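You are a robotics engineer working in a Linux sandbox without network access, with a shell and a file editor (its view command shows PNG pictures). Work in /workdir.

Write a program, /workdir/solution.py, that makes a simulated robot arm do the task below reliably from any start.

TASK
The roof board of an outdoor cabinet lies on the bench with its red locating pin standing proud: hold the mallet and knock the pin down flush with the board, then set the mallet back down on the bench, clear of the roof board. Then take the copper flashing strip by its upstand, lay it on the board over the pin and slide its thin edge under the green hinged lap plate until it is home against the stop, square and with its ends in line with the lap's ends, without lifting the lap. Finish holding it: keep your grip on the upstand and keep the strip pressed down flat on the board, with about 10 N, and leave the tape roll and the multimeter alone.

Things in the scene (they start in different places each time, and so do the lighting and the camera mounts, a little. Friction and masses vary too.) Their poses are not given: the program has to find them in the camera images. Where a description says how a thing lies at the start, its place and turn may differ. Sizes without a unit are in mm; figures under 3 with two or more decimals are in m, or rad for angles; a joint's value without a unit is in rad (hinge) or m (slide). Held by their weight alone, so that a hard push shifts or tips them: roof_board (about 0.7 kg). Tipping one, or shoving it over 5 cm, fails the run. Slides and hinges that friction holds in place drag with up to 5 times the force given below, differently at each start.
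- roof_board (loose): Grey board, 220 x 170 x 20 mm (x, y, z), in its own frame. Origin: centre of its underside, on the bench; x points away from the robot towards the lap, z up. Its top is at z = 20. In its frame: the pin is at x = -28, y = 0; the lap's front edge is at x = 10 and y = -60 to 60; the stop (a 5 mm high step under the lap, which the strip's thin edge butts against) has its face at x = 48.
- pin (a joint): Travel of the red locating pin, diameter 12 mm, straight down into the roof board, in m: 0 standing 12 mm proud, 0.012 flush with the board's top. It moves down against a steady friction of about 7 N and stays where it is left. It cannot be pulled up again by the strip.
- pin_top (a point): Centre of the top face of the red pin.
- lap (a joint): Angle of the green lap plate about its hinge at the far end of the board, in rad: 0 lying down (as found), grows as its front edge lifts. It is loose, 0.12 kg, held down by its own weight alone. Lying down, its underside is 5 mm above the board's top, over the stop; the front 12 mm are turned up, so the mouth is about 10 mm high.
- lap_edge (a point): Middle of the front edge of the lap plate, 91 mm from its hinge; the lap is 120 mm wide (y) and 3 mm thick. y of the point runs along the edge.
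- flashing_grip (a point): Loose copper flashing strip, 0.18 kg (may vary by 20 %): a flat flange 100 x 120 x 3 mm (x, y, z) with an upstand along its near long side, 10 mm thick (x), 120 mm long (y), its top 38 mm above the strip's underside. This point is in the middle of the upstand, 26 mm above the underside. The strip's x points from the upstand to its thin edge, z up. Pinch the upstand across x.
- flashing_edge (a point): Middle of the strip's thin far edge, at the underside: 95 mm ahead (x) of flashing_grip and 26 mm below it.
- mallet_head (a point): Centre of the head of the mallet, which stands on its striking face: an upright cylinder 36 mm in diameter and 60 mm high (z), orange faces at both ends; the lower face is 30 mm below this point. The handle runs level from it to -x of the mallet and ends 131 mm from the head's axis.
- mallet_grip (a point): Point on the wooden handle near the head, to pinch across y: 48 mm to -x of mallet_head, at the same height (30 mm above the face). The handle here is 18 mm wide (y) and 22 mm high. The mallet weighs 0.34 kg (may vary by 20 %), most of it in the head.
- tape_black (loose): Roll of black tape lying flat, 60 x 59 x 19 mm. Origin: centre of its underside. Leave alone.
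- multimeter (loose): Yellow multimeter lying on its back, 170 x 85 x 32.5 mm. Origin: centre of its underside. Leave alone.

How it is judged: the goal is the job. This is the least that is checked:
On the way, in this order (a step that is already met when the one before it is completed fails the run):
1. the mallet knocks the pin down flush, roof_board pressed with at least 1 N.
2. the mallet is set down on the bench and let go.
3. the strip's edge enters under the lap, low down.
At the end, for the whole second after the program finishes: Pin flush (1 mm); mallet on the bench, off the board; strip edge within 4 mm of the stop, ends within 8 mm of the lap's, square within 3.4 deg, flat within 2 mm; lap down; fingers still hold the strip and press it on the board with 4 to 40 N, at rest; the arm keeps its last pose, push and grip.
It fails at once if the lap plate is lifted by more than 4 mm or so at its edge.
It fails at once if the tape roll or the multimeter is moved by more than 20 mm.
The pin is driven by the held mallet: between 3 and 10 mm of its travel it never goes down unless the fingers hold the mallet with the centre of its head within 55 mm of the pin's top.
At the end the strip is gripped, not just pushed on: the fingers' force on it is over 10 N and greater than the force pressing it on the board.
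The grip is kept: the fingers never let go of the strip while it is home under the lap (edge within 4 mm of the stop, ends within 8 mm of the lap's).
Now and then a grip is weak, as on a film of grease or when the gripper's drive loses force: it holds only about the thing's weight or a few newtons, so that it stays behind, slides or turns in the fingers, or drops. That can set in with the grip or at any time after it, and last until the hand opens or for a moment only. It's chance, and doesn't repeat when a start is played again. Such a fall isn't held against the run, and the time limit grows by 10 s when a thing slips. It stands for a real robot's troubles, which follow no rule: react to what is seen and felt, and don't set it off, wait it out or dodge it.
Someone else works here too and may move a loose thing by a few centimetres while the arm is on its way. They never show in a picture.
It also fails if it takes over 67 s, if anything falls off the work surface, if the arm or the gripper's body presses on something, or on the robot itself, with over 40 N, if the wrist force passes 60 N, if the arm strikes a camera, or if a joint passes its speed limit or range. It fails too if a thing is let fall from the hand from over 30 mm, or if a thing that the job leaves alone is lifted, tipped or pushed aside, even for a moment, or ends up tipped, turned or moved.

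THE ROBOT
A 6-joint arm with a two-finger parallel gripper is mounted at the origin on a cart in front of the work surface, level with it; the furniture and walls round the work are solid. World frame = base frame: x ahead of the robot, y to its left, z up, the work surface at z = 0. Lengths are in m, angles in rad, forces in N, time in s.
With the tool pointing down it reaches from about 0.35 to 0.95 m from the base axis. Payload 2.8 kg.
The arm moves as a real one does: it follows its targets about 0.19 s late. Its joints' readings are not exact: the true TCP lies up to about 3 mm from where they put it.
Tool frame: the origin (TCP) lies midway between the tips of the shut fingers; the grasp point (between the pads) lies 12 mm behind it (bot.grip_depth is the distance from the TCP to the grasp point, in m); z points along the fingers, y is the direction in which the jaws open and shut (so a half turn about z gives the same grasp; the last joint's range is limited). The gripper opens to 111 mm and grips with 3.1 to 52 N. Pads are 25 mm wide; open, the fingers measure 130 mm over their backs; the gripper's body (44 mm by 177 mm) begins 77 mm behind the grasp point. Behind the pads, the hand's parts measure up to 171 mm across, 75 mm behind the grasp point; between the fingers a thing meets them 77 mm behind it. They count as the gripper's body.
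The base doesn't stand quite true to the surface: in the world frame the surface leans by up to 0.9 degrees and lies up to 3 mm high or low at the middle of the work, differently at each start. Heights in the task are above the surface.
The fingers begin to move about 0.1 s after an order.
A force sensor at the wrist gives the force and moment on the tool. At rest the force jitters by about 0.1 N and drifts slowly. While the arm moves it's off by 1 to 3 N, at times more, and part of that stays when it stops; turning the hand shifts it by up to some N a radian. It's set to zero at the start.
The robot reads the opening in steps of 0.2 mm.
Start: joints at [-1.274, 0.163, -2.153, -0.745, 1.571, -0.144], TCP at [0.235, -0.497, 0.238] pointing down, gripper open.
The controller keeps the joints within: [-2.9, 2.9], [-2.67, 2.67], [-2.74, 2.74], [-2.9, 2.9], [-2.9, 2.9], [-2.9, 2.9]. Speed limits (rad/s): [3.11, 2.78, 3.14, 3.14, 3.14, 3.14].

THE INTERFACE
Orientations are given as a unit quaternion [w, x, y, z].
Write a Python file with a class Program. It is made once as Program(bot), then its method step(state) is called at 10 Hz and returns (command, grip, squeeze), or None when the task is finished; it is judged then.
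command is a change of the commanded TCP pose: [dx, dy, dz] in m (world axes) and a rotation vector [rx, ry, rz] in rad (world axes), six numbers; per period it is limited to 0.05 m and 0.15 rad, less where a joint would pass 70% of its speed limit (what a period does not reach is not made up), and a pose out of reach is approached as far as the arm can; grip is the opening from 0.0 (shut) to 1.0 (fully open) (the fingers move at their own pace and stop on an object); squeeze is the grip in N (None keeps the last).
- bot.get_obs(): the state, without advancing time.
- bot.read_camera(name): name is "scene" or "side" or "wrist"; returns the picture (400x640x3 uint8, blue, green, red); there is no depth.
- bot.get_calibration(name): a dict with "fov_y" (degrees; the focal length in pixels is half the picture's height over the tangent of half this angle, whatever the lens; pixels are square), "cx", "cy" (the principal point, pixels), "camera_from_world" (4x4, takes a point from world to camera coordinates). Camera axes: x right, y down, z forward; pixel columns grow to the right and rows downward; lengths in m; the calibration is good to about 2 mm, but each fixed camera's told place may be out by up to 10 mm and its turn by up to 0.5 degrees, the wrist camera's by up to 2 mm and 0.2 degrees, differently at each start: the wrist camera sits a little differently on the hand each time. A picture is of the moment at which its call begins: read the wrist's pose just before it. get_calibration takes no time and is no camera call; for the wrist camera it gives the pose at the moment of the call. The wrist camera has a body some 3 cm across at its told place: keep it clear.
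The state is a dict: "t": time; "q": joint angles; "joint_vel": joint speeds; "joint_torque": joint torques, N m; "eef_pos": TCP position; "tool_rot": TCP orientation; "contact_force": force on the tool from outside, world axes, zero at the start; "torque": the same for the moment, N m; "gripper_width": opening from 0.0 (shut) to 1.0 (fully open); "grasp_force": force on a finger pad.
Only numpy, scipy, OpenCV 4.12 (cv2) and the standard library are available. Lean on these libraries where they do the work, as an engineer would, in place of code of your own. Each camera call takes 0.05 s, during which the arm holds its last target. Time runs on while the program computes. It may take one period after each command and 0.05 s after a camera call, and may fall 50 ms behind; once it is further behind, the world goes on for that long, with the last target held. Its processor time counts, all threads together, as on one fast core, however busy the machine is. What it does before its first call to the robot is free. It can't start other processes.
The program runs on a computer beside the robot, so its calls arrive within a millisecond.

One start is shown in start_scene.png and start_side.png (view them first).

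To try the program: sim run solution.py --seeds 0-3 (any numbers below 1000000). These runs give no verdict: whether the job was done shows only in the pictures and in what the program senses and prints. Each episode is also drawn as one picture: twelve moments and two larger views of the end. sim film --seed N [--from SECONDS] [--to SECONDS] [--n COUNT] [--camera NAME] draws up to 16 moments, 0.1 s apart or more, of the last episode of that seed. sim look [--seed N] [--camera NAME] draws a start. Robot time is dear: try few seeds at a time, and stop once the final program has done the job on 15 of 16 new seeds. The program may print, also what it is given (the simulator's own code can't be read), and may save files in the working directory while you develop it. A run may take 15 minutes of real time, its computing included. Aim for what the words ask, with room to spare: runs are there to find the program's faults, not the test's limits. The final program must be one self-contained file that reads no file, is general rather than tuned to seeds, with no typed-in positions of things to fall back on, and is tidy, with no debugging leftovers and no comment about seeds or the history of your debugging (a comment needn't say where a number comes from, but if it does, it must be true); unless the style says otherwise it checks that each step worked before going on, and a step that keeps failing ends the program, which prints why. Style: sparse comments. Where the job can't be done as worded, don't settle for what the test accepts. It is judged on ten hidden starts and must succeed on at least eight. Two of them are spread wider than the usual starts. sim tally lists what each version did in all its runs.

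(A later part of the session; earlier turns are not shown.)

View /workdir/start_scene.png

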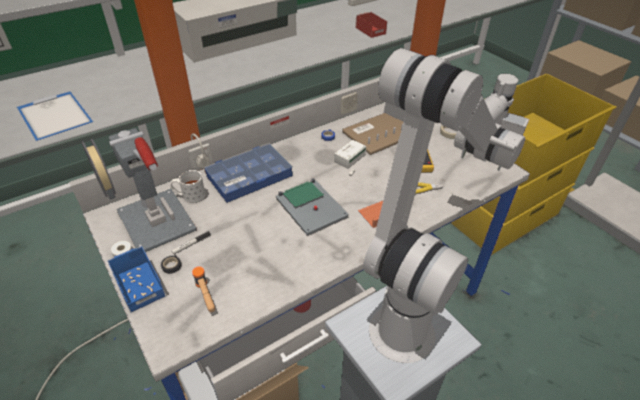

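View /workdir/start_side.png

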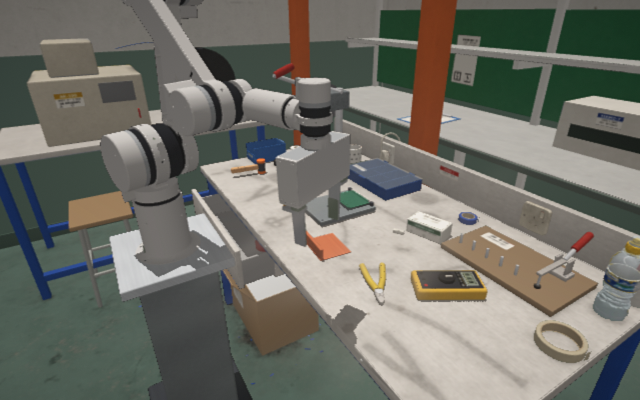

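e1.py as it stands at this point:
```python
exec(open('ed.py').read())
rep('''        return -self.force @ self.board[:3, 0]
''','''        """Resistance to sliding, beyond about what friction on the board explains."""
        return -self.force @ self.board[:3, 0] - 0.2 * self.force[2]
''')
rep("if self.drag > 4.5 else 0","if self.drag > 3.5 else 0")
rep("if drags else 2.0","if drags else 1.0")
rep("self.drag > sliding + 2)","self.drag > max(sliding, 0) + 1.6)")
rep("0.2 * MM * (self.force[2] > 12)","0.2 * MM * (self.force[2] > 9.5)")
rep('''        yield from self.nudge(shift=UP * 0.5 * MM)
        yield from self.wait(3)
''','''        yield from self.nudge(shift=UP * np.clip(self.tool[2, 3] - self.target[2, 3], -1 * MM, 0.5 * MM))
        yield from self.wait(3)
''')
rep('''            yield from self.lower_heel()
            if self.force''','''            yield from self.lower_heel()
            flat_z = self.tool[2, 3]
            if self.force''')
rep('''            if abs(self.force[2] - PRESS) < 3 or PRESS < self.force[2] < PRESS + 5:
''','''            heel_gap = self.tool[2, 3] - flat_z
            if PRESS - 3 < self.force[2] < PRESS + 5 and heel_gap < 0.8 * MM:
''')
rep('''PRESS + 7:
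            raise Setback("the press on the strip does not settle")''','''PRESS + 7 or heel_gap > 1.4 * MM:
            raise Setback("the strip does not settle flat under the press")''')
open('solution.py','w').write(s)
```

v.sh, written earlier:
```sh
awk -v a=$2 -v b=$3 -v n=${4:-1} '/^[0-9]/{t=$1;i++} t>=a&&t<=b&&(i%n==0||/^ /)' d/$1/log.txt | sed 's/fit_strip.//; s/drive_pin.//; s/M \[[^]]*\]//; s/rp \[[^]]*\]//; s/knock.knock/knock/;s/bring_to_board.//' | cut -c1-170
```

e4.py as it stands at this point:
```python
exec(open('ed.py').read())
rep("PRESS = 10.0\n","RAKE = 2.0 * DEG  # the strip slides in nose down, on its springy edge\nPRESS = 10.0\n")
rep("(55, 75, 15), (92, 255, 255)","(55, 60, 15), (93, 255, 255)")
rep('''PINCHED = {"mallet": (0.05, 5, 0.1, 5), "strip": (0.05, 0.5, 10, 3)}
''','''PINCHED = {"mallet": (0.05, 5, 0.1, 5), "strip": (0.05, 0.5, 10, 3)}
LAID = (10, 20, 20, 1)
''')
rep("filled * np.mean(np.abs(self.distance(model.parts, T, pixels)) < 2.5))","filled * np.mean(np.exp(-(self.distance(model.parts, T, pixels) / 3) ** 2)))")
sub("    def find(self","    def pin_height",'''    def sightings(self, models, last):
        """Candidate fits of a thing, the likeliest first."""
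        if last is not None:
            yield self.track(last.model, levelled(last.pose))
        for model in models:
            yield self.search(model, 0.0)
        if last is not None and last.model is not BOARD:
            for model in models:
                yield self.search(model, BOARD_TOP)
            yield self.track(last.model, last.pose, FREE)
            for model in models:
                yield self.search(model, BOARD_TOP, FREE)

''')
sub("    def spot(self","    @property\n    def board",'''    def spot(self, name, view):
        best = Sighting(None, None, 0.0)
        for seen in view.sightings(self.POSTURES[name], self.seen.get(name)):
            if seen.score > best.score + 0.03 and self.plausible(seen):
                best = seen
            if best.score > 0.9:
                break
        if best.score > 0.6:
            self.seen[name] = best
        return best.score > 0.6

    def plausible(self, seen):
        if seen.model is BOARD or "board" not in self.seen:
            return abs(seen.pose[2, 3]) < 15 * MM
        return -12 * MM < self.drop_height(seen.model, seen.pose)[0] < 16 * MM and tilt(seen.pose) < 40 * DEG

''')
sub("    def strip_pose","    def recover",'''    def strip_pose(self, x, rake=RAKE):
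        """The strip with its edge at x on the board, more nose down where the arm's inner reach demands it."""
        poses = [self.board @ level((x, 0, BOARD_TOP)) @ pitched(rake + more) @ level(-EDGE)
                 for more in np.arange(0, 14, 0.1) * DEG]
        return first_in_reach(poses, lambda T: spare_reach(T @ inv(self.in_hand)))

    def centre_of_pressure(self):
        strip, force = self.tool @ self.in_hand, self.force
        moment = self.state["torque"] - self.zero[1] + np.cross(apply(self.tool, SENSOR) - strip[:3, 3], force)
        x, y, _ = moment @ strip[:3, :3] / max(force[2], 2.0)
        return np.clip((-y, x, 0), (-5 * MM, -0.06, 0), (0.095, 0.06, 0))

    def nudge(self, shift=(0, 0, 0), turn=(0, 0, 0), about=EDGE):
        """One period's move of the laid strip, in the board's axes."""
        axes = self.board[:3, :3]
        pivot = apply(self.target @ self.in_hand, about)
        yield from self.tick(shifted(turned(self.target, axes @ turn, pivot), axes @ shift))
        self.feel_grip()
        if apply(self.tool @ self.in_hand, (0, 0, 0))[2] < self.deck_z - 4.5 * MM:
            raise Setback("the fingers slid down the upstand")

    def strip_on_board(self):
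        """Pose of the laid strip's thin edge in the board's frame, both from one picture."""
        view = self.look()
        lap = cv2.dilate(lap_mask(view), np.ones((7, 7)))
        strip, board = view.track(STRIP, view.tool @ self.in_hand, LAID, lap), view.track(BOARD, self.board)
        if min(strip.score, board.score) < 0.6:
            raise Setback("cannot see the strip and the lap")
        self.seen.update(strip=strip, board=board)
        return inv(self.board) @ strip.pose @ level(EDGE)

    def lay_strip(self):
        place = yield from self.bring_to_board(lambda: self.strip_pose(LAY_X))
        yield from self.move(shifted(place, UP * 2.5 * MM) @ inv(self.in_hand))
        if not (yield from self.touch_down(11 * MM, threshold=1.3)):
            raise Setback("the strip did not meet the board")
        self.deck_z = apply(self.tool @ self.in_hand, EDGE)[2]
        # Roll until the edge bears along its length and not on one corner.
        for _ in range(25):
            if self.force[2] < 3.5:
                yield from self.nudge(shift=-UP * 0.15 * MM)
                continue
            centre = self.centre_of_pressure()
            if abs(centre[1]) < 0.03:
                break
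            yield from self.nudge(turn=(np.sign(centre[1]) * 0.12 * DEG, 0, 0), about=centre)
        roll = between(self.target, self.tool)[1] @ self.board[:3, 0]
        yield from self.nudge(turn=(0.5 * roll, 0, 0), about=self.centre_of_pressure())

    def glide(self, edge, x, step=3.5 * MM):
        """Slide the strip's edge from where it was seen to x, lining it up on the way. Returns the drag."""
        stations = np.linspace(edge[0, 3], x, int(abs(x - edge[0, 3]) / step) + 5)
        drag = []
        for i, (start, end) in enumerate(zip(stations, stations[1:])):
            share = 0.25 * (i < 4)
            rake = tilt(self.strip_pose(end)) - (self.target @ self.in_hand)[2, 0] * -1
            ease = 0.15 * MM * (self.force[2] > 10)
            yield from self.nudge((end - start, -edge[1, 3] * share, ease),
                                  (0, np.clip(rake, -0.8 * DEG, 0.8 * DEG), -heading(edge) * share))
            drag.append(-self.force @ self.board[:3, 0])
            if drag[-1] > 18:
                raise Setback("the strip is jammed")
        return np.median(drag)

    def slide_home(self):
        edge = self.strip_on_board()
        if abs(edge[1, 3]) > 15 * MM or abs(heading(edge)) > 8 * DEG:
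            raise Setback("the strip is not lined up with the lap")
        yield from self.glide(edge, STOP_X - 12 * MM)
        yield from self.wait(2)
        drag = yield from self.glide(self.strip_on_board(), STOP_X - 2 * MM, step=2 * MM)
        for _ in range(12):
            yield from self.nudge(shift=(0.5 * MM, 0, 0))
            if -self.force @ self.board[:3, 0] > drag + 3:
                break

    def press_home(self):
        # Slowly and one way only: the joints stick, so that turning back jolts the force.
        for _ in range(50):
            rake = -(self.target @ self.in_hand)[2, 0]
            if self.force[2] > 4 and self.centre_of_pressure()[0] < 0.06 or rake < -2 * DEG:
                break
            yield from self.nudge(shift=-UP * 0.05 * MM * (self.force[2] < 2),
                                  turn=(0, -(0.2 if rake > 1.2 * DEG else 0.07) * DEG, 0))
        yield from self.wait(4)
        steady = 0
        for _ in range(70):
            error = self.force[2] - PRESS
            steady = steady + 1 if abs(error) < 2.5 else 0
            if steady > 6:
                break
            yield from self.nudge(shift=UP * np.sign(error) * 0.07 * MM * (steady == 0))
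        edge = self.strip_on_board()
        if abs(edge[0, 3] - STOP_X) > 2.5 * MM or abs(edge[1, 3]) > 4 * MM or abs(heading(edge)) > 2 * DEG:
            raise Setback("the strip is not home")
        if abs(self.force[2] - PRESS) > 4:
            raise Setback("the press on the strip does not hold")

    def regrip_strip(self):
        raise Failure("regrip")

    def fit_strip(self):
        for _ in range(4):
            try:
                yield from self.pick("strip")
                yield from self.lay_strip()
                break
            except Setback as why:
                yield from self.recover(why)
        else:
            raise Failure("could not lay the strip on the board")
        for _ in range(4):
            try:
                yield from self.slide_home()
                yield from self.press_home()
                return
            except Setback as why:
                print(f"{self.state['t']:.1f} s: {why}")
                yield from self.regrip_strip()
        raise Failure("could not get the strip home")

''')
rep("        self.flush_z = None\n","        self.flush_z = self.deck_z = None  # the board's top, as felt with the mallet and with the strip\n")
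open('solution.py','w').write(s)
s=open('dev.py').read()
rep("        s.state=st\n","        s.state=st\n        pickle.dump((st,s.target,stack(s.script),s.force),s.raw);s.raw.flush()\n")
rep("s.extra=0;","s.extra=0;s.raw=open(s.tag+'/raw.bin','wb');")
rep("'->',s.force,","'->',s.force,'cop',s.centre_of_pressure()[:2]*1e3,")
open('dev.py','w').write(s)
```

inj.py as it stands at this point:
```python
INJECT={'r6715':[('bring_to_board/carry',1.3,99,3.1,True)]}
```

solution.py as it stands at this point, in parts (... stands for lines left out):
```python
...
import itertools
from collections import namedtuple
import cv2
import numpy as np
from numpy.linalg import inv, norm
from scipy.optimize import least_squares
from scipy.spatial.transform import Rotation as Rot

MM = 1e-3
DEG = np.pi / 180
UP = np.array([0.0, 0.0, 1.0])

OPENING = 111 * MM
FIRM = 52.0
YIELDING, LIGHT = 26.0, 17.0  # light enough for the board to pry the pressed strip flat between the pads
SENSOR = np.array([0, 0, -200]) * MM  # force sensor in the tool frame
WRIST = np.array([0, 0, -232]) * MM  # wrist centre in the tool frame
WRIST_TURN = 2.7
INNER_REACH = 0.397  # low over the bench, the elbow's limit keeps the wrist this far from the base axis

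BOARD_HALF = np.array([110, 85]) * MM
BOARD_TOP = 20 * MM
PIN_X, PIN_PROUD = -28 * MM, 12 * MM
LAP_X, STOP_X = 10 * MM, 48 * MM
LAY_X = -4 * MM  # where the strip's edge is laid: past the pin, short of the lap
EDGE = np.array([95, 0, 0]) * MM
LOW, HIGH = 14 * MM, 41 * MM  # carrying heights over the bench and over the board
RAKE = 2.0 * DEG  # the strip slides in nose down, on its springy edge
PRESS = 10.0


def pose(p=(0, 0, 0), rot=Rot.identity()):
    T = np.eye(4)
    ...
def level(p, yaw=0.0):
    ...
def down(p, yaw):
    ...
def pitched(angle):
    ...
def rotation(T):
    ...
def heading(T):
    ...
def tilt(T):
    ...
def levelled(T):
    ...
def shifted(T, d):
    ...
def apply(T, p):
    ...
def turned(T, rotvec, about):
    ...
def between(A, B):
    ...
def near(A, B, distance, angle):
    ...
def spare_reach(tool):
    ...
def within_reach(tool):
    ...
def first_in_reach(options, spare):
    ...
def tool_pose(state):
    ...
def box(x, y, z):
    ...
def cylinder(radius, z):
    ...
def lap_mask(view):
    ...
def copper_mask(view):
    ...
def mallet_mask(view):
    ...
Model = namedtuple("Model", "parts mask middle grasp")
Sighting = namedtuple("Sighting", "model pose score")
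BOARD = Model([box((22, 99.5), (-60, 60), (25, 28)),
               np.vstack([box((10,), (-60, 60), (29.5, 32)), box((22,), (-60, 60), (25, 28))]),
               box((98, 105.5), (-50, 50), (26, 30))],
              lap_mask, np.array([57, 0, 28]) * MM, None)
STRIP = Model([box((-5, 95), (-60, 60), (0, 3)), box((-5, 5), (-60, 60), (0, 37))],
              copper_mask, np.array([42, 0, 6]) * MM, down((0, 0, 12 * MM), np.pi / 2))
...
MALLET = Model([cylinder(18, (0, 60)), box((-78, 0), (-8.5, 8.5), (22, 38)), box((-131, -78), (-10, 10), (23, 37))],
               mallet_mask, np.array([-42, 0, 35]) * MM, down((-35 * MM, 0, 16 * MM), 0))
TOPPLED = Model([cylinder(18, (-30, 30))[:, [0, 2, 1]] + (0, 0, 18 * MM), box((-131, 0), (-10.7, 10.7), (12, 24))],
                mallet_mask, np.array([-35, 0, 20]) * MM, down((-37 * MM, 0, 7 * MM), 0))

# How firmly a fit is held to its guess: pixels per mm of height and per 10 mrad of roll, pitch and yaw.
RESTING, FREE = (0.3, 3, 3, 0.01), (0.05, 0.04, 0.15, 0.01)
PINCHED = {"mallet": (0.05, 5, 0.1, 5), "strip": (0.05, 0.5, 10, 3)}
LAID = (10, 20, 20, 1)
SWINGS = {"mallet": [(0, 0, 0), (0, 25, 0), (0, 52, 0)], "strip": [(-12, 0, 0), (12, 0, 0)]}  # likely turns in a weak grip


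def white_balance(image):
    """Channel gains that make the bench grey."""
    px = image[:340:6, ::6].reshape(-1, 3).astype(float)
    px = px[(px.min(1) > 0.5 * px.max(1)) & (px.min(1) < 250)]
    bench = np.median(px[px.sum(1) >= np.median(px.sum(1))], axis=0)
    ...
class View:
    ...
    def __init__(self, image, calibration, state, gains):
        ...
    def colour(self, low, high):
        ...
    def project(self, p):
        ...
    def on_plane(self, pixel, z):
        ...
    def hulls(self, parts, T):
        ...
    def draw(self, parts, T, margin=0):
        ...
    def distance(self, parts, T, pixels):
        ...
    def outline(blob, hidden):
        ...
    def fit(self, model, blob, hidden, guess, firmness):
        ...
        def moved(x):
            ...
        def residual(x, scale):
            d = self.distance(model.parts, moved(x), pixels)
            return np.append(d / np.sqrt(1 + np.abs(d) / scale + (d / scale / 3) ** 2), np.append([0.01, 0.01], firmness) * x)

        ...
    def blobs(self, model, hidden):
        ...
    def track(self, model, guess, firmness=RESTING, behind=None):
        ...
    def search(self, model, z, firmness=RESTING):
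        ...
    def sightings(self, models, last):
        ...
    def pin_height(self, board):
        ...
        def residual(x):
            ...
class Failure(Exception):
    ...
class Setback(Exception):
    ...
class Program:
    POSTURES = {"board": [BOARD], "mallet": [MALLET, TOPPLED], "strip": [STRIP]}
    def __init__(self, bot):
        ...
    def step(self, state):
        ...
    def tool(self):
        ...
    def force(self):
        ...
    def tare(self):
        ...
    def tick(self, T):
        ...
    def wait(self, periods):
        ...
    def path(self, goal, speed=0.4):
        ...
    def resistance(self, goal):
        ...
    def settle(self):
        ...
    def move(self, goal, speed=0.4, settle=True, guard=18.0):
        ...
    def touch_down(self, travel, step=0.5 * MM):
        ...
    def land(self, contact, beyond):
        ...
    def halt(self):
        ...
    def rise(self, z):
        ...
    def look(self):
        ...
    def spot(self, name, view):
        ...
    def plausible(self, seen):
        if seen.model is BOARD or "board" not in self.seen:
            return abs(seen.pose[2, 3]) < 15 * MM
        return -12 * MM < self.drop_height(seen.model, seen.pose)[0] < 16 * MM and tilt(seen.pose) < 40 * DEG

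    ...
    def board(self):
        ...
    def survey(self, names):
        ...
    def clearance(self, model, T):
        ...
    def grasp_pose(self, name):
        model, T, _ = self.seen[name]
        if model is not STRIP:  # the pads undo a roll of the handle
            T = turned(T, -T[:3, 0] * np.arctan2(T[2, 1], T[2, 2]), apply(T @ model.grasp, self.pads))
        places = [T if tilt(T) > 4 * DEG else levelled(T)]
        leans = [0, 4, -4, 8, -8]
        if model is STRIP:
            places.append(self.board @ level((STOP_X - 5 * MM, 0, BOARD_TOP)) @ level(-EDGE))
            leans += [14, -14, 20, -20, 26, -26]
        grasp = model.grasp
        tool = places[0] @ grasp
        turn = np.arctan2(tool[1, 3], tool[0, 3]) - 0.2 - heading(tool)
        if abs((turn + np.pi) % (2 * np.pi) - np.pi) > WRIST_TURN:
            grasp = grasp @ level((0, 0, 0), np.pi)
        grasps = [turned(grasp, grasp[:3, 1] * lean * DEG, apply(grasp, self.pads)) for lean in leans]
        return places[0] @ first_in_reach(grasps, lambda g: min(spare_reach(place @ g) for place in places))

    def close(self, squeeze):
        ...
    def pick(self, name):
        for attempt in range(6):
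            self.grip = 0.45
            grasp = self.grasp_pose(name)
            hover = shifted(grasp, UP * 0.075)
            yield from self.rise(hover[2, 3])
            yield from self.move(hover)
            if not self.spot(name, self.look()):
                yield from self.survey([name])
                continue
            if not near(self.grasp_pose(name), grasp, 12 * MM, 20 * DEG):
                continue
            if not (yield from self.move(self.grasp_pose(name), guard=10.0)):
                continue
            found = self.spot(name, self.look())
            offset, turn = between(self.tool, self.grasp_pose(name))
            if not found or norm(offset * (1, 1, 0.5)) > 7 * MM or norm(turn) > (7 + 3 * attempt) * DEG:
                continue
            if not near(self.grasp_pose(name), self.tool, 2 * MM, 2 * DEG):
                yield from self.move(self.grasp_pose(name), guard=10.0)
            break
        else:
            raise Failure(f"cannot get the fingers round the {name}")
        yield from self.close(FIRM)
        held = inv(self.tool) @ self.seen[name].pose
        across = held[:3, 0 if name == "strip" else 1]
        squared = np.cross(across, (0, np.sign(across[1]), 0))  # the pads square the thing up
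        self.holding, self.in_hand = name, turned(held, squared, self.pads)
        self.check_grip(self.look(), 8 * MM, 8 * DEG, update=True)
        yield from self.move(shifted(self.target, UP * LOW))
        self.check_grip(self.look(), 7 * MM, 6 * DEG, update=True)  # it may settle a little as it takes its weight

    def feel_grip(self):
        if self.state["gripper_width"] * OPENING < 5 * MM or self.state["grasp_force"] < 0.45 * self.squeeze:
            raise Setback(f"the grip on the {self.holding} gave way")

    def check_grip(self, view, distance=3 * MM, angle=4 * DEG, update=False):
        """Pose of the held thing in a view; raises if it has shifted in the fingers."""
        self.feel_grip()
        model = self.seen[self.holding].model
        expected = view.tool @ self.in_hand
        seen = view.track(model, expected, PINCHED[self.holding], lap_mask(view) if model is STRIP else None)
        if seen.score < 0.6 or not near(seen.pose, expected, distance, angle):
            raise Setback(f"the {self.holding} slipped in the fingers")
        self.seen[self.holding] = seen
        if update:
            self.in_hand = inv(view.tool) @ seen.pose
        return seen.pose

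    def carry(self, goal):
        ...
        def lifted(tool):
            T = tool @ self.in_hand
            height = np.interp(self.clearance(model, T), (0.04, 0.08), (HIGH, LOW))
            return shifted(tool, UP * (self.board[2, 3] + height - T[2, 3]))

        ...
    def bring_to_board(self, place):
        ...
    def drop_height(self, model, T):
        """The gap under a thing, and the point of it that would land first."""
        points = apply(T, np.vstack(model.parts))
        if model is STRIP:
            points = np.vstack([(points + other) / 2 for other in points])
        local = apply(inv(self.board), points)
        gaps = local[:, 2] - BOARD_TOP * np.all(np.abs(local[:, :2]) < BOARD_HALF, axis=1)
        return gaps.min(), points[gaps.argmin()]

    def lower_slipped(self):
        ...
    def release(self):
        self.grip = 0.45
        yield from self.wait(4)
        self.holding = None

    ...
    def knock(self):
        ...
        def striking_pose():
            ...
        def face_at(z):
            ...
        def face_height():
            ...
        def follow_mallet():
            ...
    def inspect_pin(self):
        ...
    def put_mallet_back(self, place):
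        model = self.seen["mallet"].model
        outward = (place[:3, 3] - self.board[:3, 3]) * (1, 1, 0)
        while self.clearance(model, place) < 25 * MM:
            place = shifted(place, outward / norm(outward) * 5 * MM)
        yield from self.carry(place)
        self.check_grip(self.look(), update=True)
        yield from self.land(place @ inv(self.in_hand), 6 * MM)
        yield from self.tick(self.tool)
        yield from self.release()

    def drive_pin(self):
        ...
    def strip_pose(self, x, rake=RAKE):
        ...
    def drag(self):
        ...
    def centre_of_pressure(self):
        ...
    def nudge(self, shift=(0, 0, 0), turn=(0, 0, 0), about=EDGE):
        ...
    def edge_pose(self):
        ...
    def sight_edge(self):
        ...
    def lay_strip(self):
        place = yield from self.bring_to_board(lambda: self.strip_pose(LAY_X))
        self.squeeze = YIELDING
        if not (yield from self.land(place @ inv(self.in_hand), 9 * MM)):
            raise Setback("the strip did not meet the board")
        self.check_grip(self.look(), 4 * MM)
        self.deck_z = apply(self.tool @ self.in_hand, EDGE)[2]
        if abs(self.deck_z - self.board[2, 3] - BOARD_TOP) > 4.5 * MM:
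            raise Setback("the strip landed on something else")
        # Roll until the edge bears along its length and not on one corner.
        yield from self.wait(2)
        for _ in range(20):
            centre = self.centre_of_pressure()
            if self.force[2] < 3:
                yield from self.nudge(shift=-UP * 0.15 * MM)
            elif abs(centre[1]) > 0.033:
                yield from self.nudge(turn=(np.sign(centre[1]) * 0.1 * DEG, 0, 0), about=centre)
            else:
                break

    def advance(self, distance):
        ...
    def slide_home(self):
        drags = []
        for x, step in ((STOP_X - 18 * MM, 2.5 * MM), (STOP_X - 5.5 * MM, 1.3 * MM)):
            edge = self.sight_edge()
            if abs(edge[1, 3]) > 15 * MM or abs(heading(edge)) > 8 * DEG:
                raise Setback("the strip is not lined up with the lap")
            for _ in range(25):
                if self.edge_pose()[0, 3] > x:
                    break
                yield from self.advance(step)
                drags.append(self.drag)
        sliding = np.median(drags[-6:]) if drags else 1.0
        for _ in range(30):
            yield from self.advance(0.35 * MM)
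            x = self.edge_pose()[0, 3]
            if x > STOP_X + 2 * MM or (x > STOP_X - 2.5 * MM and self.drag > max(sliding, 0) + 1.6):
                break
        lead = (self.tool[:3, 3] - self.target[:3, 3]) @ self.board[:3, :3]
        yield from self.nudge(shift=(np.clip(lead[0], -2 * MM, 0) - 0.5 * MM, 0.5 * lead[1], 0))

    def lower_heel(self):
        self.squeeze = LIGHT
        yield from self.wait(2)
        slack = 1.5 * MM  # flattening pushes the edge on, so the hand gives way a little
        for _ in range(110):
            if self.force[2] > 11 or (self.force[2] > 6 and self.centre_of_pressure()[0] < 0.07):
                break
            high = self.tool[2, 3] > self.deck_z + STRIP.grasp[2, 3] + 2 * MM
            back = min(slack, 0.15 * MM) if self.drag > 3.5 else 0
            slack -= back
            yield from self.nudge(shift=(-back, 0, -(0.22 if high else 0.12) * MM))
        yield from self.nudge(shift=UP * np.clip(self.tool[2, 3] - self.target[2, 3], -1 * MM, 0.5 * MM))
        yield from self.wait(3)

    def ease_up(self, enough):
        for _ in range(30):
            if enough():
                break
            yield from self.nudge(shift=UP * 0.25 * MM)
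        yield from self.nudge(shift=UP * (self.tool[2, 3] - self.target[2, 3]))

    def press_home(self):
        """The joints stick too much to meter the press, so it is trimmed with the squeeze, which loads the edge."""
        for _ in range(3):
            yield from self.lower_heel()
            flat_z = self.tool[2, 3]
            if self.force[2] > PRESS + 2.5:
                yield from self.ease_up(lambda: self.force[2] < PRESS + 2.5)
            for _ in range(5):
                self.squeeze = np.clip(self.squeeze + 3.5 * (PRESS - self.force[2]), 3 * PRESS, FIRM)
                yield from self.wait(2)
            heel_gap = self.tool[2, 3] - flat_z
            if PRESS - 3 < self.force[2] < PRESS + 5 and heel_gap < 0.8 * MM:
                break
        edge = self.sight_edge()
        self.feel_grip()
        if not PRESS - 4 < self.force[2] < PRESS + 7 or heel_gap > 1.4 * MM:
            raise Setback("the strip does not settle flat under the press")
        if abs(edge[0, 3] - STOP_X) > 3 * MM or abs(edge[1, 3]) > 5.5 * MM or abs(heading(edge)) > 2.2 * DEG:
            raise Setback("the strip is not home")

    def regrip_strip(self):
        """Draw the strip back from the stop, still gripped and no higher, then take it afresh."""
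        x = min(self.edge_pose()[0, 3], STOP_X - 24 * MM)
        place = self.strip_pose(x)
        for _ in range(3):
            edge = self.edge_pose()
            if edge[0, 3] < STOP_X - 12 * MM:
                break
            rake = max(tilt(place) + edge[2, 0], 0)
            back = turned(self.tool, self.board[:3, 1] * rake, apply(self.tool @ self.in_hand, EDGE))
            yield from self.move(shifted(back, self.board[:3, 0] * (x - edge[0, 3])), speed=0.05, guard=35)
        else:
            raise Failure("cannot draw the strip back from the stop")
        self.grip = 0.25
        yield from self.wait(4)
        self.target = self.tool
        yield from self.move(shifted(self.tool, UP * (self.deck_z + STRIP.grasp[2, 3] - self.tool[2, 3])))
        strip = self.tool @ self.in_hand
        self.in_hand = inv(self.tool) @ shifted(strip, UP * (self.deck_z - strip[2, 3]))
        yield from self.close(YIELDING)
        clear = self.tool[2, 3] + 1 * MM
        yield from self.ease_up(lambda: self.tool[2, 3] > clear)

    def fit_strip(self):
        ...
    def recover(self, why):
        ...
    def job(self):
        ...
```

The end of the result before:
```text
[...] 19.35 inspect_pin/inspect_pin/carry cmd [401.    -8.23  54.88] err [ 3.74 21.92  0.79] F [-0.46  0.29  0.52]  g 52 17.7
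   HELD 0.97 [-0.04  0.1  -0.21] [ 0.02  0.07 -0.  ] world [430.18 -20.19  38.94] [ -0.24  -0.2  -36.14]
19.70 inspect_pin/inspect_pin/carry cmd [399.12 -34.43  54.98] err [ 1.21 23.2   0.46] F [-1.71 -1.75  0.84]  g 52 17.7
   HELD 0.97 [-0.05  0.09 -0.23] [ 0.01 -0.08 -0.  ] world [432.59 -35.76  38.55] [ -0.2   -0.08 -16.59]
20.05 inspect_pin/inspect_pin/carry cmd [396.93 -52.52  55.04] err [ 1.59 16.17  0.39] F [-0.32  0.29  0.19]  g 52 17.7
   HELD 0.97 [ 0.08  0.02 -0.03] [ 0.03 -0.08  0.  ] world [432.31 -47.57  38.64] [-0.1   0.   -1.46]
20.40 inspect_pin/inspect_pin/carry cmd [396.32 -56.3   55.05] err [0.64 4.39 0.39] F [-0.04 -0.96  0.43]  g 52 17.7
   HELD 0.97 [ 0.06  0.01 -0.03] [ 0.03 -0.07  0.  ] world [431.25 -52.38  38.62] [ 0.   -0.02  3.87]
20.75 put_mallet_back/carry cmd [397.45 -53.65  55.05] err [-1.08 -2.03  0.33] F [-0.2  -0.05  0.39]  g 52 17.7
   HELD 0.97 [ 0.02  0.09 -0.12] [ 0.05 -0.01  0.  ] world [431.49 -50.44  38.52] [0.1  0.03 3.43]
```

```bash
cd /workdir; cat > e1.py <<'E'
exec(open('ed.py').read())
rep('''FIRM = 52.0
''','''WIDE, NARROW = 0.45, 0.31  # openings for a grasp in the clear and beside an obstacle
FIRM = 52.0
''')
rep("LAP_X, STOP_X = 10 * MM, 48 * MM","LAP_X, LAP_HALF, LAP_HEIGHT, STOP_X = 10 * MM, 60 * MM, 12 * MM, 48 * MM")
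rep("14 * MM, 41 * MM","14 * MM, 40 * MM")
rep('''SWINGS = {"mallet": [(0, 0, 0), (0, 25, 0), (0, 52, 0)], "strip": [(-12, 0, 0), (12, 0, 0)]}  # likely turns in a weak grip
''','''# How a thing is likely to turn in a weak grip, in degrees.
SWINGS = {"mallet": [(0, 0, 0), (0, 25, 0), (0, 52, 0)], "strip": [(-12, 0, 0), (12, 0, 0)]}
''')
rep('''            return np.append(d / np.sqrt(1 + np.abs(d) / scale + (d / scale / 3) ** 2), np.append([0.01, 0.01], firmness) * x)
''','''            robust = d / np.sqrt(1 + np.abs(d) / scale + (d / scale / 3) ** 2)
            return np.append(robust, np.append([0.01, 0.01], firmness) * x)
''')
rep('''    # Holding
''','''    def relief(self, points, margin=0.0):
        """Height above the bench of the board, lap or pin under each point."""
        x, y, _ = apply(inv(self.board), points).T
        board = (np.abs(x) < BOARD_HALF[0] + margin) & (np.abs(y) < BOARD_HALF[1] + margin)
        lap = board & (x > LAP_X - margin) & (np.abs(y) < LAP_HALF + margin)
        pin = np.hypot(x - PIN_X, y) < 6 * MM + margin
        return board * BOARD_TOP + lap * LAP_HEIGHT + pin * self.pin_proud

    def finger_room(self, tool, grip):
        gap = grip * OPENING / MM / 2
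        tips = apply(tool, box(np.linspace(-15, 15, 6), (-gap - 10, -gap, gap, gap + 10), (0,)))
        relief = self.relief(tips, 4 * MM)
        return np.min((tips[:, 2] - self.board[2, 3] - relief)[relief > 0], initial=1.0)

    # Holding
''')
rep('''        return places[0] @ first_in_reach(grasps, lambda g: min(spare_reach(place @ g) for place in places))
''','''        tool = places[0] @ first_in_reach(grasps, lambda g: min(spare_reach(place @ g) for place in places))
        return shifted(tool, UP * max(4 * MM - self.finger_room(tool, NARROW), 0))
''')
rep('''            self.grip = 0.45
            grasp = self''','''            self.grip = WIDE
            grasp = self''')
rep('''            if not (yield from self.move(self.grasp_pose(name), guard=10.0)):
                continue
''','''            grasp = self.grasp_pose(name)
            room = self.finger_room(grasp, WIDE)
            if room < 4 * MM:
                self.grip = NARROW
            if not (yield from self.move(grasp, speed=0.4 if room > 0.05 else 0.1, guard=10.0)):
                continue
''')
rep('''        self.grip = 0.45
        yield from self.wait(4)''','''        self.grip = WIDE
        yield from self.wait(4)''')
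rep('''        local = apply(inv(self.board), points)
        gaps = local[:, 2] - BOARD_TOP * np.all(np.abs(local[:, :2]) < BOARD_HALF, axis=1)
''','''        gaps = points[:, 2] - self.board[2, 3] - self.relief(points)
''')
rep('''    def feel_grip(self):
        if self.state["gripper_width"] * OPENING < 5 * MM or self.state["grasp_force"] < 0.45 * self.squeeze:''','''    def feel_grip(self, share=0.45):
        if self.state["gripper_width"] * OPENING < 5 * MM or self.state["grasp_force"] < share * self.squeeze:''')
rep("distance=3 * MM, angle=4 * DEG, update=False","distance=8 * MM, angle=8 * DEG, update=False")
rep("raises if it has shifted in the fingers","raises if it has shifted far in the fingers")
rep("self.check_grip(self.look(), 8 * MM, 8 * DEG, update=True)","self.check_grip(self.look(), update=True)")
rep("self.check_grip(self.look(), 7 * MM, 6 * DEG, update=True)  # it may settle a little as it takes its weight","self.check_grip(self.look(), 6 * MM, 6 * DEG, update=True)")
rep("self.check_grip(self.look(), 4 * MM)","self.check_grip(self.look(), 4 * MM, 4 * DEG)")
rep("self.board[2, 3] + height - T[2, 3]))","self.board[2, 3] + height - apply(T, np.vstack(model.parts))[:, 2].min()))")
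rep("self.clearance(model, place) < 25 * MM","self.clearance(model, place) < 30 * MM")
rep("slack = 1.5 * MM","slack = 0.8 * MM")
rep('''                yield from self.wait(2)
            heel_gap''','''                yield from self.wait(2)
            self.feel_grip(0.7)
            heel_gap''')
rep('''        edge = self.sight_edge()
        self.feel_grip()
''','''        edge = self.sight_edge()
''')
rep("abs(edge[0, 3] - STOP_X) > 3 * MM","abs(edge[0, 3] - STOP_X) > 3.3 * MM")
rep("clear = self.tool[2, 3] + 1 * MM","clear = self.tool[2, 3] + 1 * MM + EDGE[0] * (tilt(place) - RAKE)")
rep('''        for _ in range(30):
            if enough():''','''        for _ in range(70):
            if enough():''')
open('solution.py','w').write(s)
E
python3 e1.py; python3 -m pyflakes solution.py; awk 'length>120' solution.py; sed -n '/def bring_to_board/,/def release/p;/def inspect_pin/,/def drive_pin/p' solution.py
```

```text
    def bring_to_board(self, place):
        """Carry the held thing over place(), which depends on where the board is, and return that pose."""
        for _ in range(4):
            goal = place()
            yield from self.carry(goal)
            view = self.look()
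            held = self.check_grip(view, update=True)
            view.hidden |= view.draw(self.seen[self.holding].model.parts, held)
            if not self.spot("board", view):
                self.board_lost = True
                raise Setback("the board is not where it was")
            if near(place(), goal, 8 * MM, 5 * DEG):
                return place()
        raise Setback("the board keeps moving")

    def drop_height(self, model, T):
        """The gap under a thing, and the point of it that would land first."""
        points = apply(T, np.vstack(model.parts))
        if model is STRIP:
            points = np.vstack([(points + other) / 2 for other in points])
        gaps = points[:, 2] - self.board[2, 3] - self.relief(points)
        return gaps.min(), points[gaps.argmin()]

    def lower_slipped(self):
        """Lower a thing that may have turned in the fingers until it lands, and right it."""
        model, earlier = self.seen[self.holding].model, self.view
        for view in (self.look(), earlier):
            held, pads = view.tool @ self.in_hand, apply(view.tool, self.pads)
            dark = view.colour((0, 0, 0), (180, 90, 60)) & ~model.mask(view)
            guesses = (turned(held, held[:3, :3] @ swing * DEG, pads) for swing in SWINGS[self.holding])
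            seen = max((view.track(model, T, PINCHED[self.holding], dark) for T in guesses),
                       key=lambda s: s.score - 4 * norm(apply(s.pose @ model.grasp, self.pads) - pads))
            sure = seen.score > 0.68
            if sure:
                self.in_hand = inv(view.tool) @ seen.pose
                break
        gap, _ = self.drop_height(model, self.tool @ self.in_hand)
        yield from self.touch_down(gap - (2 if sure else 20) * MM, step=1 * MM)
        T = self.tool @ self.in_hand
        if sure and tilt(T) > 25 * DEG:
            # Hinged loosely in the pads, it is rocked back about the corner that it stands on.
            self.squeeze = 5.0
            start, corner = self.tool, self.drop_height(model, T)[1]
            pads = apply(start, self.pads)
            for share in (0.35, 0.7):
                rocked = turned(level(pads), np.cross(T[:3, 2], UP) / np.sin(tilt(T)) * tilt(T) * share, corner)
                yield from self.move(shifted(start, rocked[:3, 3] - pads), speed=0.08, settle=share > 0.5, guard=12.0)

    def release(self):
    def inspect_pin(self):
        yield from self.carry(self.board @ level((PIN_X, -0.06, 0)))
        return self.look().pin_height(self.board)

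    def put_mallet_back(self, place):
        model = self.seen["mallet"].model
        outward = (place[:3, 3] - self.board[:3, 3]) * (1, 1, 0)
        while self.clearance(model, place) < 30 * MM:
            place = shifted(place, outward / norm(outward) * 5 * MM)
        yield from self.carry(place)
        self.check_grip(self.look(), update=True)
        yield from self.land(place @ inv(self.in_hand), 6 * MM)
        yield from self.tick(self.tool)
        yield from self.release()

    def drive_pin(self):
```

```bash
cd /workdir; sed -i 's/return -12 \* MM < self.drop_height/return -16 * MM < self.drop_height/' solution.py
cat > inj.py <<'E'
INJECT={'r3179':[('bring_to_board/carry',.9,99,12,False),('lay_strip/bring_to_board/carry',.6,99,10,False)],
'r9211':[('knock/knock/land/touch_down',2.4,99,5,True)]}
E
cat solution.py inj.py dev.py > run.py; sim run run.py --seeds 205;  sim run run.py --seeds 202
```

```text
seed 205: ran (68.05 s)
  peaks (forces smoothed over 0.04 s; joint_speed as a share of its limit): {'wrist_N': 19.55, 'joint_speed': 0.34}; upsets: ['mallet was moved 21 mm at 3.8 s']
  printed:
    d/r3179
    INJECT 8.6 ('bring_to_board/carry', 0.9, 99, 12, False)
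    8.7 s: the grip on the mallet gave way
    17.2 s: the grip on the mallet gave way
    knocked t 29.0 flush-vision -1.4 force 21.0 proud 0.08
    pin seen 0.00 at 30.5
    39.9 s: the strip slipped in the fingers
    INJECT 45.9 ('lay_strip/bring_to_board/carry', 0.6, 99, 10, False)
    46.0 s: the grip on the strip gave way
    Done: pin flush, mallet on the bench, strip home and pressed
    end t 65.5
    edge [47.28  0.5  16.04] [-0.21  1.99  0.28] F [-1.75  0.32 10.37] -> [-1.83 -0.03 10.17] cop [71.58 -2.96] grasp 31
seed 205 drawn, picture: /workdir/pics/film_51_205.png
1 run
seed 202: ran (48.85 s)
  peaks (forces smoothed over 0.04 s; joint_speed as a share of its limit): {'wrist_N': 27.28, 'joint_speed': 0.58}
  printed:
    d/r9211
    INJECT 11.9 ('knock/knock/land/touch_down', 2.4, 99, 5, True)
    12.2 s: the mallet slipped in the fingers
    knocked t 21.4 flush-vision -0.5 force 27.5 proud 0.13
    pin seen 0.00 at 23.9
    Done: pin flush, mallet on the bench, strip home and pressed
    end t 46.4
    edge [47.59 -1.23 16.44] [ 0.27  1.85 -0.1 ] F [-10.93  -1.22  11.61] -> [-11.1   -1.21  11.69] cop [56.1  11.18] grasp 30
seed 202 drawn, picture: /workdir/pics/film_52_202.png
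1 run
```

```bash
cd /workdir; sh v.sh r3179 8.5 24 3 | cut -c1-140; sh v.sh r3179 38.8 41 1 | cut -c1-140; sh v.sh r9211 11.7 20 3 | cut -c1-140
```

```text
8.70 recover/halt cmd [ 529.28 -175.41   56.  ] err [ -0.55 -28.89  -2.7 ] F [ 1.24  1.18 -3.19]  g 12 17.9
9.00 recover/halt cmd [ 529.28 -175.41   56.  ] err [0.34 6.05 3.01] F [ 1.75  0.26 -3.06]  g 12 17.9
9.35 recover/lower_slipped/touch_down cmd [ 527.48 -173.57   54.  ] err [ 1.03 -1.59  2.23] F [-0.16  0.37 -0.18]  g 12 17.9
9.65 recover/lower_slipped/touch_down cmd [ 527.48 -173.57   51.  ] err [ 1.8  -2.13  3.32] F [ 0.44  0.32 -0.58]  g 12 17.9
9.95 recover/lower_slipped/touch_down cmd [ 527.48 -173.57   48.  ] err [ 1.9  -2.24  3.35] F [ 0.74  0.26 -0.12]  g 12 17.9
10.25 recover/lower_slipped/touch_down cmd [ 527.48 -173.57   45.  ] err [ 1.92 -2.25  3.35] F [0.92 0.41 0.22]  g 12 17.9
10.55 recover/lower_slipped/touch_down cmd [ 527.48 -173.57   42.  ] err [ 1.95 -2.22  3.38] F [ 1.14  0.44 -0.04]  g 12 17.9
10.85 recover/lower_slipped/touch_down cmd [ 527.48 -173.57   39.  ] err [ 1.95 -2.23  3.38] F [ 0.69  0.34 -0.08]  g 12 17.9
11.15 recover/lower_slipped/touch_down cmd [ 527.48 -173.57   36.  ] err [ 1.95 -2.25  3.38] F [ 0.92 -0.03 -0.27]  g 12 17.9
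11.45 recover/lower_slipped/touch_down cmd [ 527.48 -173.57   33.  ] err [ 1.95 -2.23  3.38] F [0.8  0.36 0.5 ]  g 12 17.9
11.75 recover/lower_slipped/touch_down cmd [ 527.48 -173.57   30.  ] err [ 1.97 -2.26  3.41] F [ 0.63  0.28 -0.16]  g 12 17.9
12.05 recover/lower_slipped/touch_down cmd [ 527.48 -173.57   27.  ] err [ 1.95 -2.24  3.38] F [ 0.72  0.36 -0.04]  g 12 17.9
12.35 recover/lower_slipped/touch_down cmd [ 527.48 -173.57   24.  ] err [ 1.94 -2.24  3.37] F [ 0.21  0.03 -0.21]  g 12 17.9
12.65 recover/lower_slipped/touch_down cmd [ 527.48 -173.57   21.  ] err [ 1.94 -2.25  3.37] F [0.64 0.79 0.27]  g 12 17.9
12.95 recover/release cmd [ 527.48 -173.57   21.  ] err [ 2.41 -2.47  1.21] F [0.7  0.24 4.28]  g 0 25.4
13.25 pick/rise/move cmd [ 529.9  -176.01   36.69] err [ -0.03  -0.02 -14.6 ] F [0.61 0.15 3.94]  g 0 49.7
13.55 pick/rise/move cmd [ 529.9  -176.01   84.97] err [  1.54  -0.82 -45.86] F [-0.06 -0.45  4.41]  g 0 50.0
13.85 pick/move cmd [ 528.51 -175.63   99.55] err [  5.64  -2.55 -11.54] F [0.86 0.12 4.39]  g 0 50.0
14.15 pick/move cmd [ 528.51 -175.63   99.55] err [-0.06  0.32 -1.7 ] F [0.2  0.09 3.01]  g 0 50.0
   SPOT mallet True 0.95 [ 563.76 -179.21    0.72] [-0.04  0.11 -5.55] 
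14.50 pick/move cmd [ 528.54 -175.64   94.52] err [-1.46  0.52  3.4 ] F [0.68 0.05 4.1 ]  g 0 50.0
14.80 pick/move cmd [ 528.66 -175.7    71.75] err [ 0.08 -0.37 23.93] F [-0.52  0.18  4.79]  g 0 50.0
15.10 pick/move cmd [ 528.82 -175.77   43.3 ] err [ 0.31 -0.54 25.56] F [ 0.87 -0.32  4.21]  g 0 50.0
15.40 pick/move cmd [ 528.92 -175.81   25.82] err [-1.17  0.18 14.68] F [ 1.09 -0.31  3.22]  g 0 50.0
15.70 pick/move cmd [ 528.93 -175.81   24.55] err [-2.96  1.04 -0.28] F [0.62 0.1  3.26]  g 0 50.0
   SPOT mallet True 0.96 [ 563.38 -178.5    -0.92] [ 0.01  0.16 -5.38] 
16.05 pick/close cmd [ 528.93 -175.81   24.55] err [-0.47 -0.16  0.21] F [0.5  0.41 3.62]  g 0 50.0
16.35 pick/close cmd [ 528.93 -175.81   24.55] err [-0.68  0.02 -0.65] F [0.79 4.69 5.31]  g 1 18.3
   HELD 0.96 [-0.02 -0.49 -0.06] [0.02 0.28 0.02] world [ 563.3  -179.1    -0.98] [ 0.05  0.44 -5.57]
16.70 pick/move cmd [ 528.93 -175.81   35.05] err [ -0.68  -0.07 -11.14] F [0.19 1.49 4.44]  g 8 17.9
17.00 pick/move cmd [ 528.93 -175.81   38.55] err [ 0.71 -0.75 -4.96] F [0.35 1.4  3.49]  g 8 17.9
   LOST 0.96 [ -3.56   0.43 -16.93] [ 0.22 -0.18 -6.22]
17.35 recover/halt cmd [ 530.19 -176.69   39.52] err [ 1.21 -0.84  0.91] F [-0.34  0.44 12.64]  g 5 0.4
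17.65 recover/halt cmd [ 530.19 -176.69   39.52] err [ 1.18 -0.81  0.86] F [-0.23  0.25 12.73]  g 5 0.4
17.95 recover/release cmd [ 531.36 -177.48   40.39] err [-0.06 -0.   -0.07] F [0.21 0.08 9.33]  g 3 8.0
18.25 pick/rise/move cmd [ 530.95 -177.29   56.66] err [ -0.02   0.03 -16.73] F [0.9  0.23 4.32]  g 0 44.4
18.55 pick/rise/move cmd [ 530.95 -177.29  102.34] err [ -1.98   1.02 -43.12] F [ 1.15 -0.61  3.76]  g 0 50.0
18.85 pick/move cmd [ 531.81 -177.39  106.83] err [-3.08  1.2  -5.6 ] F [ 0.14 -0.24  5.8 ]  g 0 50.0
   SPOT mallet True 0.94 [ 564.04 -181.36    2.43] [-0.01  0.15 -5.76] 
19.15 pick/move cmd [ 531.77 -177.4   105.63] err [-2.79  1.11 -1.37] F [ 1.14 -0.35  4.  ]  g 0 50.0
19.50 pick/move cmd [ 531.25 -177.49   89.06] err [-1.5   0.8  15.45] F [0.24 0.67 3.51]  g 0 50.0
19.80 pick/move cmd [ 530.36 -177.64   60.73] err [ 2.51 -0.64 27.12] F [0.51 1.33 5.21]  g 0 50.0
20.10 pick/move cmd [ 529.54 -177.78   34.89] err [ 0.21  1.12 22.46] F [1.34 0.92 4.13]  g 0 50.0
20.40 pick/move cmd [ 529.22 -177.83   24.55] err [-1.46  2.12  7.76] F [1.04 1.05 4.1 ]  g 0 50.0
20.70 pick/move cmd [ 529.22 -177.83   24.55] err [-2.4   2.6  -1.14] F [0.54 0.33 3.79]  g 0 50.0
   SPOT mallet True 0.96 [ 563.46 -180.43   -0.8 ] [ 0.01  0.18 -5.64] 
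21.05 pick/move cmd [ 528.63 -177.     24.55] err [-1.22  1.51 -0.63] F [0.73 0.26 3.58]  g 0 50.0
21.35 pick/close cmd [ 528.63 -177.     24.55] err [-1.68  0.89 -1.32] F [0.42 0.2  3.63]  g 0 50.0
21.65 pick/close cmd [ 528.63 -177.     24.55] err [-1.74  0.6  -1.28] F [-1.03 -3.78  3.65]  g 1 18.3
   HELD 0.97 [-0.11  0.54 -0.24] [ 0.01  0.21 -0.04] world [ 563.4  -179.88   -1.04] [ 0.08  0.39 -5.72]
22.00 pick/move cmd [ 528.63 -177.     35.05] err [ -1.73   0.71 -11.85] F [0.7  0.29 3.22]  g 52 17.7
22.30 pick/move cmd [ 528.63 -177.     38.55] err [-0.07 -0.13 -5.07] F [ 0.99 -0.18  0.34]  g 52 17.7
   HELD 0.97 [-0.1   0.07 -0.38] [ 0.03  0.   -0.05] world [ 566.42 -181.37   15.12] [-0.05 -0.03 -5.73]
22.65 knock/carry cmd [ 528.63 -177.     51.83] err [  0.81  -0.4  -12.83] F [0.83 0.46 0.18]  g 52 17.7 proud 12.00
   HELD 0.96 [-0.05 -0.02  0.01] [ 0.02  0.05 -0.04] world [ 562.9  -179.37   18.38] [ 0.25  0.62 -5.76]
23.00 knock/carry cmd [ 528.63 -172.6    65.1 ] err [-0.21 -4.26 -7.14] F [1.95 0.91 1.58]  g 52 17.7 proud 12.00
   HELD 0.97 [-0.03 -0.01 -0.13] [ 0.02  0.1  -0.04] world [ 564.02 -179.95   40.22] [ 0.06  0.21 -5.87]
23.35 knock/carry cmd [ 528.68 -119.18   64.89] err [ -3.77 -46.28  -2.8 ] F [ 1.16 -0.22  0.79]  g 52 17.7 proud 12.00
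   HELD 0.97 [-0.03  0.02 -0.1 ] [ 0.02  0.08 -0.04] world [ 562.09 -138.26   37.39] [ 0.18  0.54 -6.58]
23.70 knock/carry cmd [528.73 -65.77  64.79] err [ -2.85 -40.13  -2.61] F [ 1.37  0.23 -0.1 ]  g 52 17.7 proud 12.00
   HELD 0.96 [ 0.01 -0.04  0.05] [ 0.02  0.12 -0.04] world [562.41 -80.76  37.85] [ 0.11  0.23 -7.25]
38.85 pick/close cmd [413.57 165.27  12.29] err [-1.18  0.67 -0.75] F [ 0.24 -0.54  4.06]  g 0 30.5
38.95 pick/close cmd [413.57 165.27  12.29] err [-1.2   0.66 -0.82] F [ 0.01 -0.24  3.78]  g 0 18.3
39.05 pick/close cmd [413.57 165.27  12.29] err [-1.1   0.69 -0.72] F [-0.47 -0.34  5.02]  g 52 9.7
   HELD 0.98 [-0.82 -0.25 -0.07] [0.12 0.   0.04] world [412.58 165.59   0.69] [  0.13   0.01 -30.92]
39.15 pick/move cmd [413.57 165.27  15.79] err [-1.05  0.67 -4.2 ] F [-0.41 -0.05  4.8 ]  g 52 9.7 cop [65.82 12.33]  [0.13 0.01]
39.30 pick/move cmd [413.57 165.27  22.79] err [ -1.1    0.67 -11.21] F [-0.69 -0.1   4.94]  g 52 9.7 cop [69.25 21.1 ]  [0.13 0.02]
39.40 pick/move cmd [413.57 165.27  26.29] err [ -0.93   0.69 -14.41] F [ 0.25 -1.11  3.  ]  g 52 9.7 cop [-5. 60.]  [ 0.15 -0.01]
39.50 pick/move cmd [413.57 165.27  26.29] err [ -0.98   0.71 -11.89] F [-1.01 -0.63  1.56]  g 52 9.7 cop [54.82 60.  ]  [0.02 0.14]
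39.60 pick/move cmd [413.57 165.27  26.29] err [ 2.11  1.34 -4.35] F [ 0.12 -0.39  2.36]  g 52 9.7 cop [15.58 60.  ]  [ 0.35 -0.21]
39.70 pick/move cmd [413.57 165.27  26.29] err [2.7  1.47 0.46] F [-0.54 -0.43  1.86]  g 52 9.7 cop [52.51 60.  ]  [ 0.51 -0.39]
39.80 pick/move/settle cmd [413.57 165.27  26.29] err [1.15 1.17 0.47] F [-0.22  0.08  1.26]  g 18 9.9 cop [50.14 26.38]  [ 0.36 -0.23]
   LOST 0.98 [-0.18  0.54 -5.61] [ 1.3   0.51 -0.04]
39.90 recover/halt cmd [413.6  165.73  26.23] err [ 0.03  0.46 -0.06] F [ 0.08 -0.05  2.12]  g 52 9.7 cop [33.32 31.32]  [ 0.24 -0.1 ]
40.05 recover/halt cmd [413.6  165.73  26.23] err [-0.61  0.36 -0.35] F [ 0.09 -0.53  1.47]  g 52 9.7 cop [-5. 60.]  [ 0.18 -0.03]
40.15 recover/halt cmd [413.6  165.73  26.23] err [-0.63  0.36 -0.35] F [ 0.26 -0.82  1.8 ]  g 52 9.7 cop [-5. 60.]  [ 0.18 -0.03]
40.25 recover/halt cmd [413.6  165.73  26.23] err [-0.81  0.81 -0.38] F [ 0.22 -0.17  1.66]  g 52 9.7 cop [-5.   30.66]  [ 0.18 -0.03]
40.35 recover/halt cmd [413.6  165.73  26.23] err [-0.91  1.02 -0.37] F [ 0.1  -0.34  1.83]  g 52 9.7 cop [-5.   50.23]  [ 0.18 -0.03]
40.45 recover/lower_slipped/touch_down cmd [412.68 166.75  24.86] err [0. 0. 1.] F [0. 0. 0.]  g 52 9.7 cop [-0.  0.]  [ 1.86 -0.02]
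40.60 recover/lower_slipped/touch_down cmd [412.68 166.75  23.86] err [-0.    0.03  2.01] F [ 0.02  0.09 -0.23]  g 52 9.7 cop [ -2.77 -18.08
40.70 recover/lower_slipped/touch_down cmd [412.68 166.75  22.86] err [0.01 0.02 2.98] F [ 0.3  -0.19 -0.08]  g 52 9.7 cop [-5.    1.93]  [ 
40.80 recover/lower_slipped/touch_down cmd [412.68 166.75  21.86] err [-0.84 -0.14  2.61] F [-0.73  0.01 -0.26]  g 52 9.7 cop [79.79 45.87] 
40.90 recover/release cmd [412.68 166.75  21.86] err [-2.11 -0.39  0.34] F [-0.4   0.17 -0.56]  g 52 9.7 cop [44.82  9.2 ]  [1.57 0.3 ]
41.00 recover/release cmd [412.68 166.75  21.86] err [-2.12 -0.46 -0.73] F [-0.06  0.14 -0.2 ]  g 52 9.7 cop [ 22.13 -19.65]  [1.6  0.26]
11.90 knock cmd [408.97  29.37  36.96] err [-0.35 -0.36  4.28] F [-2.01 -0.08 -0.99]  g 52 17.7 proud 7.07
   LOST 0.97 [1.43 0.   5.56] [ 0.19 -6.38 -0.1 ]
12.20 recover/halt cmd [408.53  29.2   36.91] err [-0.44 -0.17 -0.05] F [-1.05 -0.21  3.44]  g 52 17.9
12.55 recover/halt cmd [408.53  29.2   36.91] err [-0.15 -0.21  0.21] F [-0.94 -0.18  3.86]  g 52 17.9
12.90 recover/lower_slipped/touch_down cmd [408.34  29.    35.11] err [ 0.02 -0.14  1.99] F [-0.48  0.28 -0.08]  g 52 17.9
13.20 recover/release cmd [408.34  29.    34.11] err [ 1.45 -0.29  2.67] F [1.11 1.55 0.47]  g 10 17.9
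13.50 pick/rise/move cmd [408.71  28.84  38.61] err [ 0.    0.   -4.06] F [ 0.63  0.72 -0.23]  g 0 47.8
13.80 pick/rise/move cmd [408.71  28.84  84.69] err [ -0.32   0.02 -45.26] F [ 0.2   0.61 -1.72]  g 0 50.0
14.10 pick/rise/move cmd [408.71  28.84 116.57] err [  3.05  -0.34 -29.52] F [-0.04  0.77 -0.94]  g 0 50.0
14.40 pick/move cmd [410.27  28.38 116.57] err [0.34 0.7  0.  ] F [-0.57  0.44 -0.39]  g 0 50.0
14.70 pick/move/settle cmd [410.27  28.38 116.57] err [-0.53  0.78 -1.15] F [ 0.14 -0.04 -0.81]  g 0 50.0
   SPOT mallet True 0.94 [426.71  -2.06  24.17] [ -0.08   0.22 -61.01] 
15.05 pick/move cmd [410.2   28.41 105.38] err [-0.11 -0.03 10.79] F [ 0.52  0.46 -0.59]  g 0 50.0
15.35 pick/move cmd [410.03  28.48  78.37] err [ 4.98 -0.77 27.83] F [0.94 0.06 0.75]  g 0 50.0
15.65 pick/move cmd [409.85  28.55  51.36] err [ 4.47 -0.71 26.7 ] F [ 0.68  0.21 -0.82]  g 0 50.0
15.95 pick/move cmd [409.78  28.58  40.17] err [ 2.76 -0.57 10.62] F [ 0.38  0.1  -0.75]  g 0 50.0
16.25 pick/move cmd [409.78  28.58  40.17] err [ 1.7 -0.4  0.8] F [0.68 0.51 0.18]  g 0 50.0
   SPOT mallet True 0.95 [426.55  -1.28  23.77] [ -0.05   0.29 -60.91] 
16.60 pick/move cmd [409.55  29.32  39.77] err [ 0.7  -0.98  0.85] F [ 0.29  0.09 -0.1 ]  g 0 50.0
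16.90 pick/close cmd [409.55  29.32  39.77] err [ 0.03 -0.92  0.  ] F [0.59 0.64 0.06]  g 0 50.0
17.20 pick/close cmd [409.55  29.32  39.77] err [ 0.03 -0.84  0.02] F [1.6  2.61 0.51]  g 0 18.3
   HELD 0.96 [-0.26 -0.2  -0.21] [ 0.11  0.49 -0.  ] world [426.2   -1.17  23.56] [  0.12   0.78 -61.03]
17.55 pick/move cmd [409.55  29.32  50.27] err [  0.06  -0.85 -10.47] F [ 0.29 -0.3   0.28]  g 52 17.7
17.85 pick/move cmd [409.55  29.32  53.77] err [-0.25 -0.04 -4.11] F [ 1.41 -0.57 -4.02]  g 52 17.7
   HELD 0.97 [-0.01 -0.    0.1 ] [ 0.09  0.13 -0.  ] world [426.72  -0.24  38.35] [  0.31   0.84 -60.9 ]
18.15 knock/carry cmd [409.46  29.34  53.48] err [ 0.54 -0.    0.95] F [ 0.5   0.53 -4.13]  g 52 17.7 proud 7.07
   HELD 0.97 [-0.06  0.06  0.01] [ 0.07  0.04 -0.  ] world [425.52   0.25  37.69] [  0.16   0.73 -60.93]
18.50 knock/carry cmd [408.95  29.49  52.7 ] err [-0.12  0.34  0.98] F [ 0.49  0.49 -4.08]  g 52 17.7 proud 7.07
   HELD 0.97 [-0.07  0.    0.06] [ 0.06  0.08 -0.  ] world [425.18  -0.09  36.82] [ -0.    -0.25 -60.89]
   HELD 0.97 [-0.06  0.04  0.05] [ 0.07  0.07 -0.  ] world [425.36  -0.16  37.01] [  0.02  -0.31 -60.9 ]
   SPOT board True 0.97 [449.81   8.5   -2.69] [0.02 0.08 4.12] 
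18.85 knock/move cmd [408.95  29.46  50.32] err [-0.52  0.3   1.83] F [ 0.18  0.47 -4.12]  g 52 17.7 proud 7.07
19.25 knock/move cmd [408.94  29.38  43.17] err [-0.07 -0.02  6.12] F [ 0.9  -0.43 -3.58]  g 52 17.7 proud 7.07
19.55 knock cmd [408.94  29.38  46.17] err [-2.5   0.21 -4.22] F [0. 0. 0.]  g 52 17.7 proud 7.07
19.85 knock cmd [408.94  29.38  34.17] err [-0.95  0.05 11.29] F [-0.06  0.07  0.87]  g 52 17.7 proud 7.07
```

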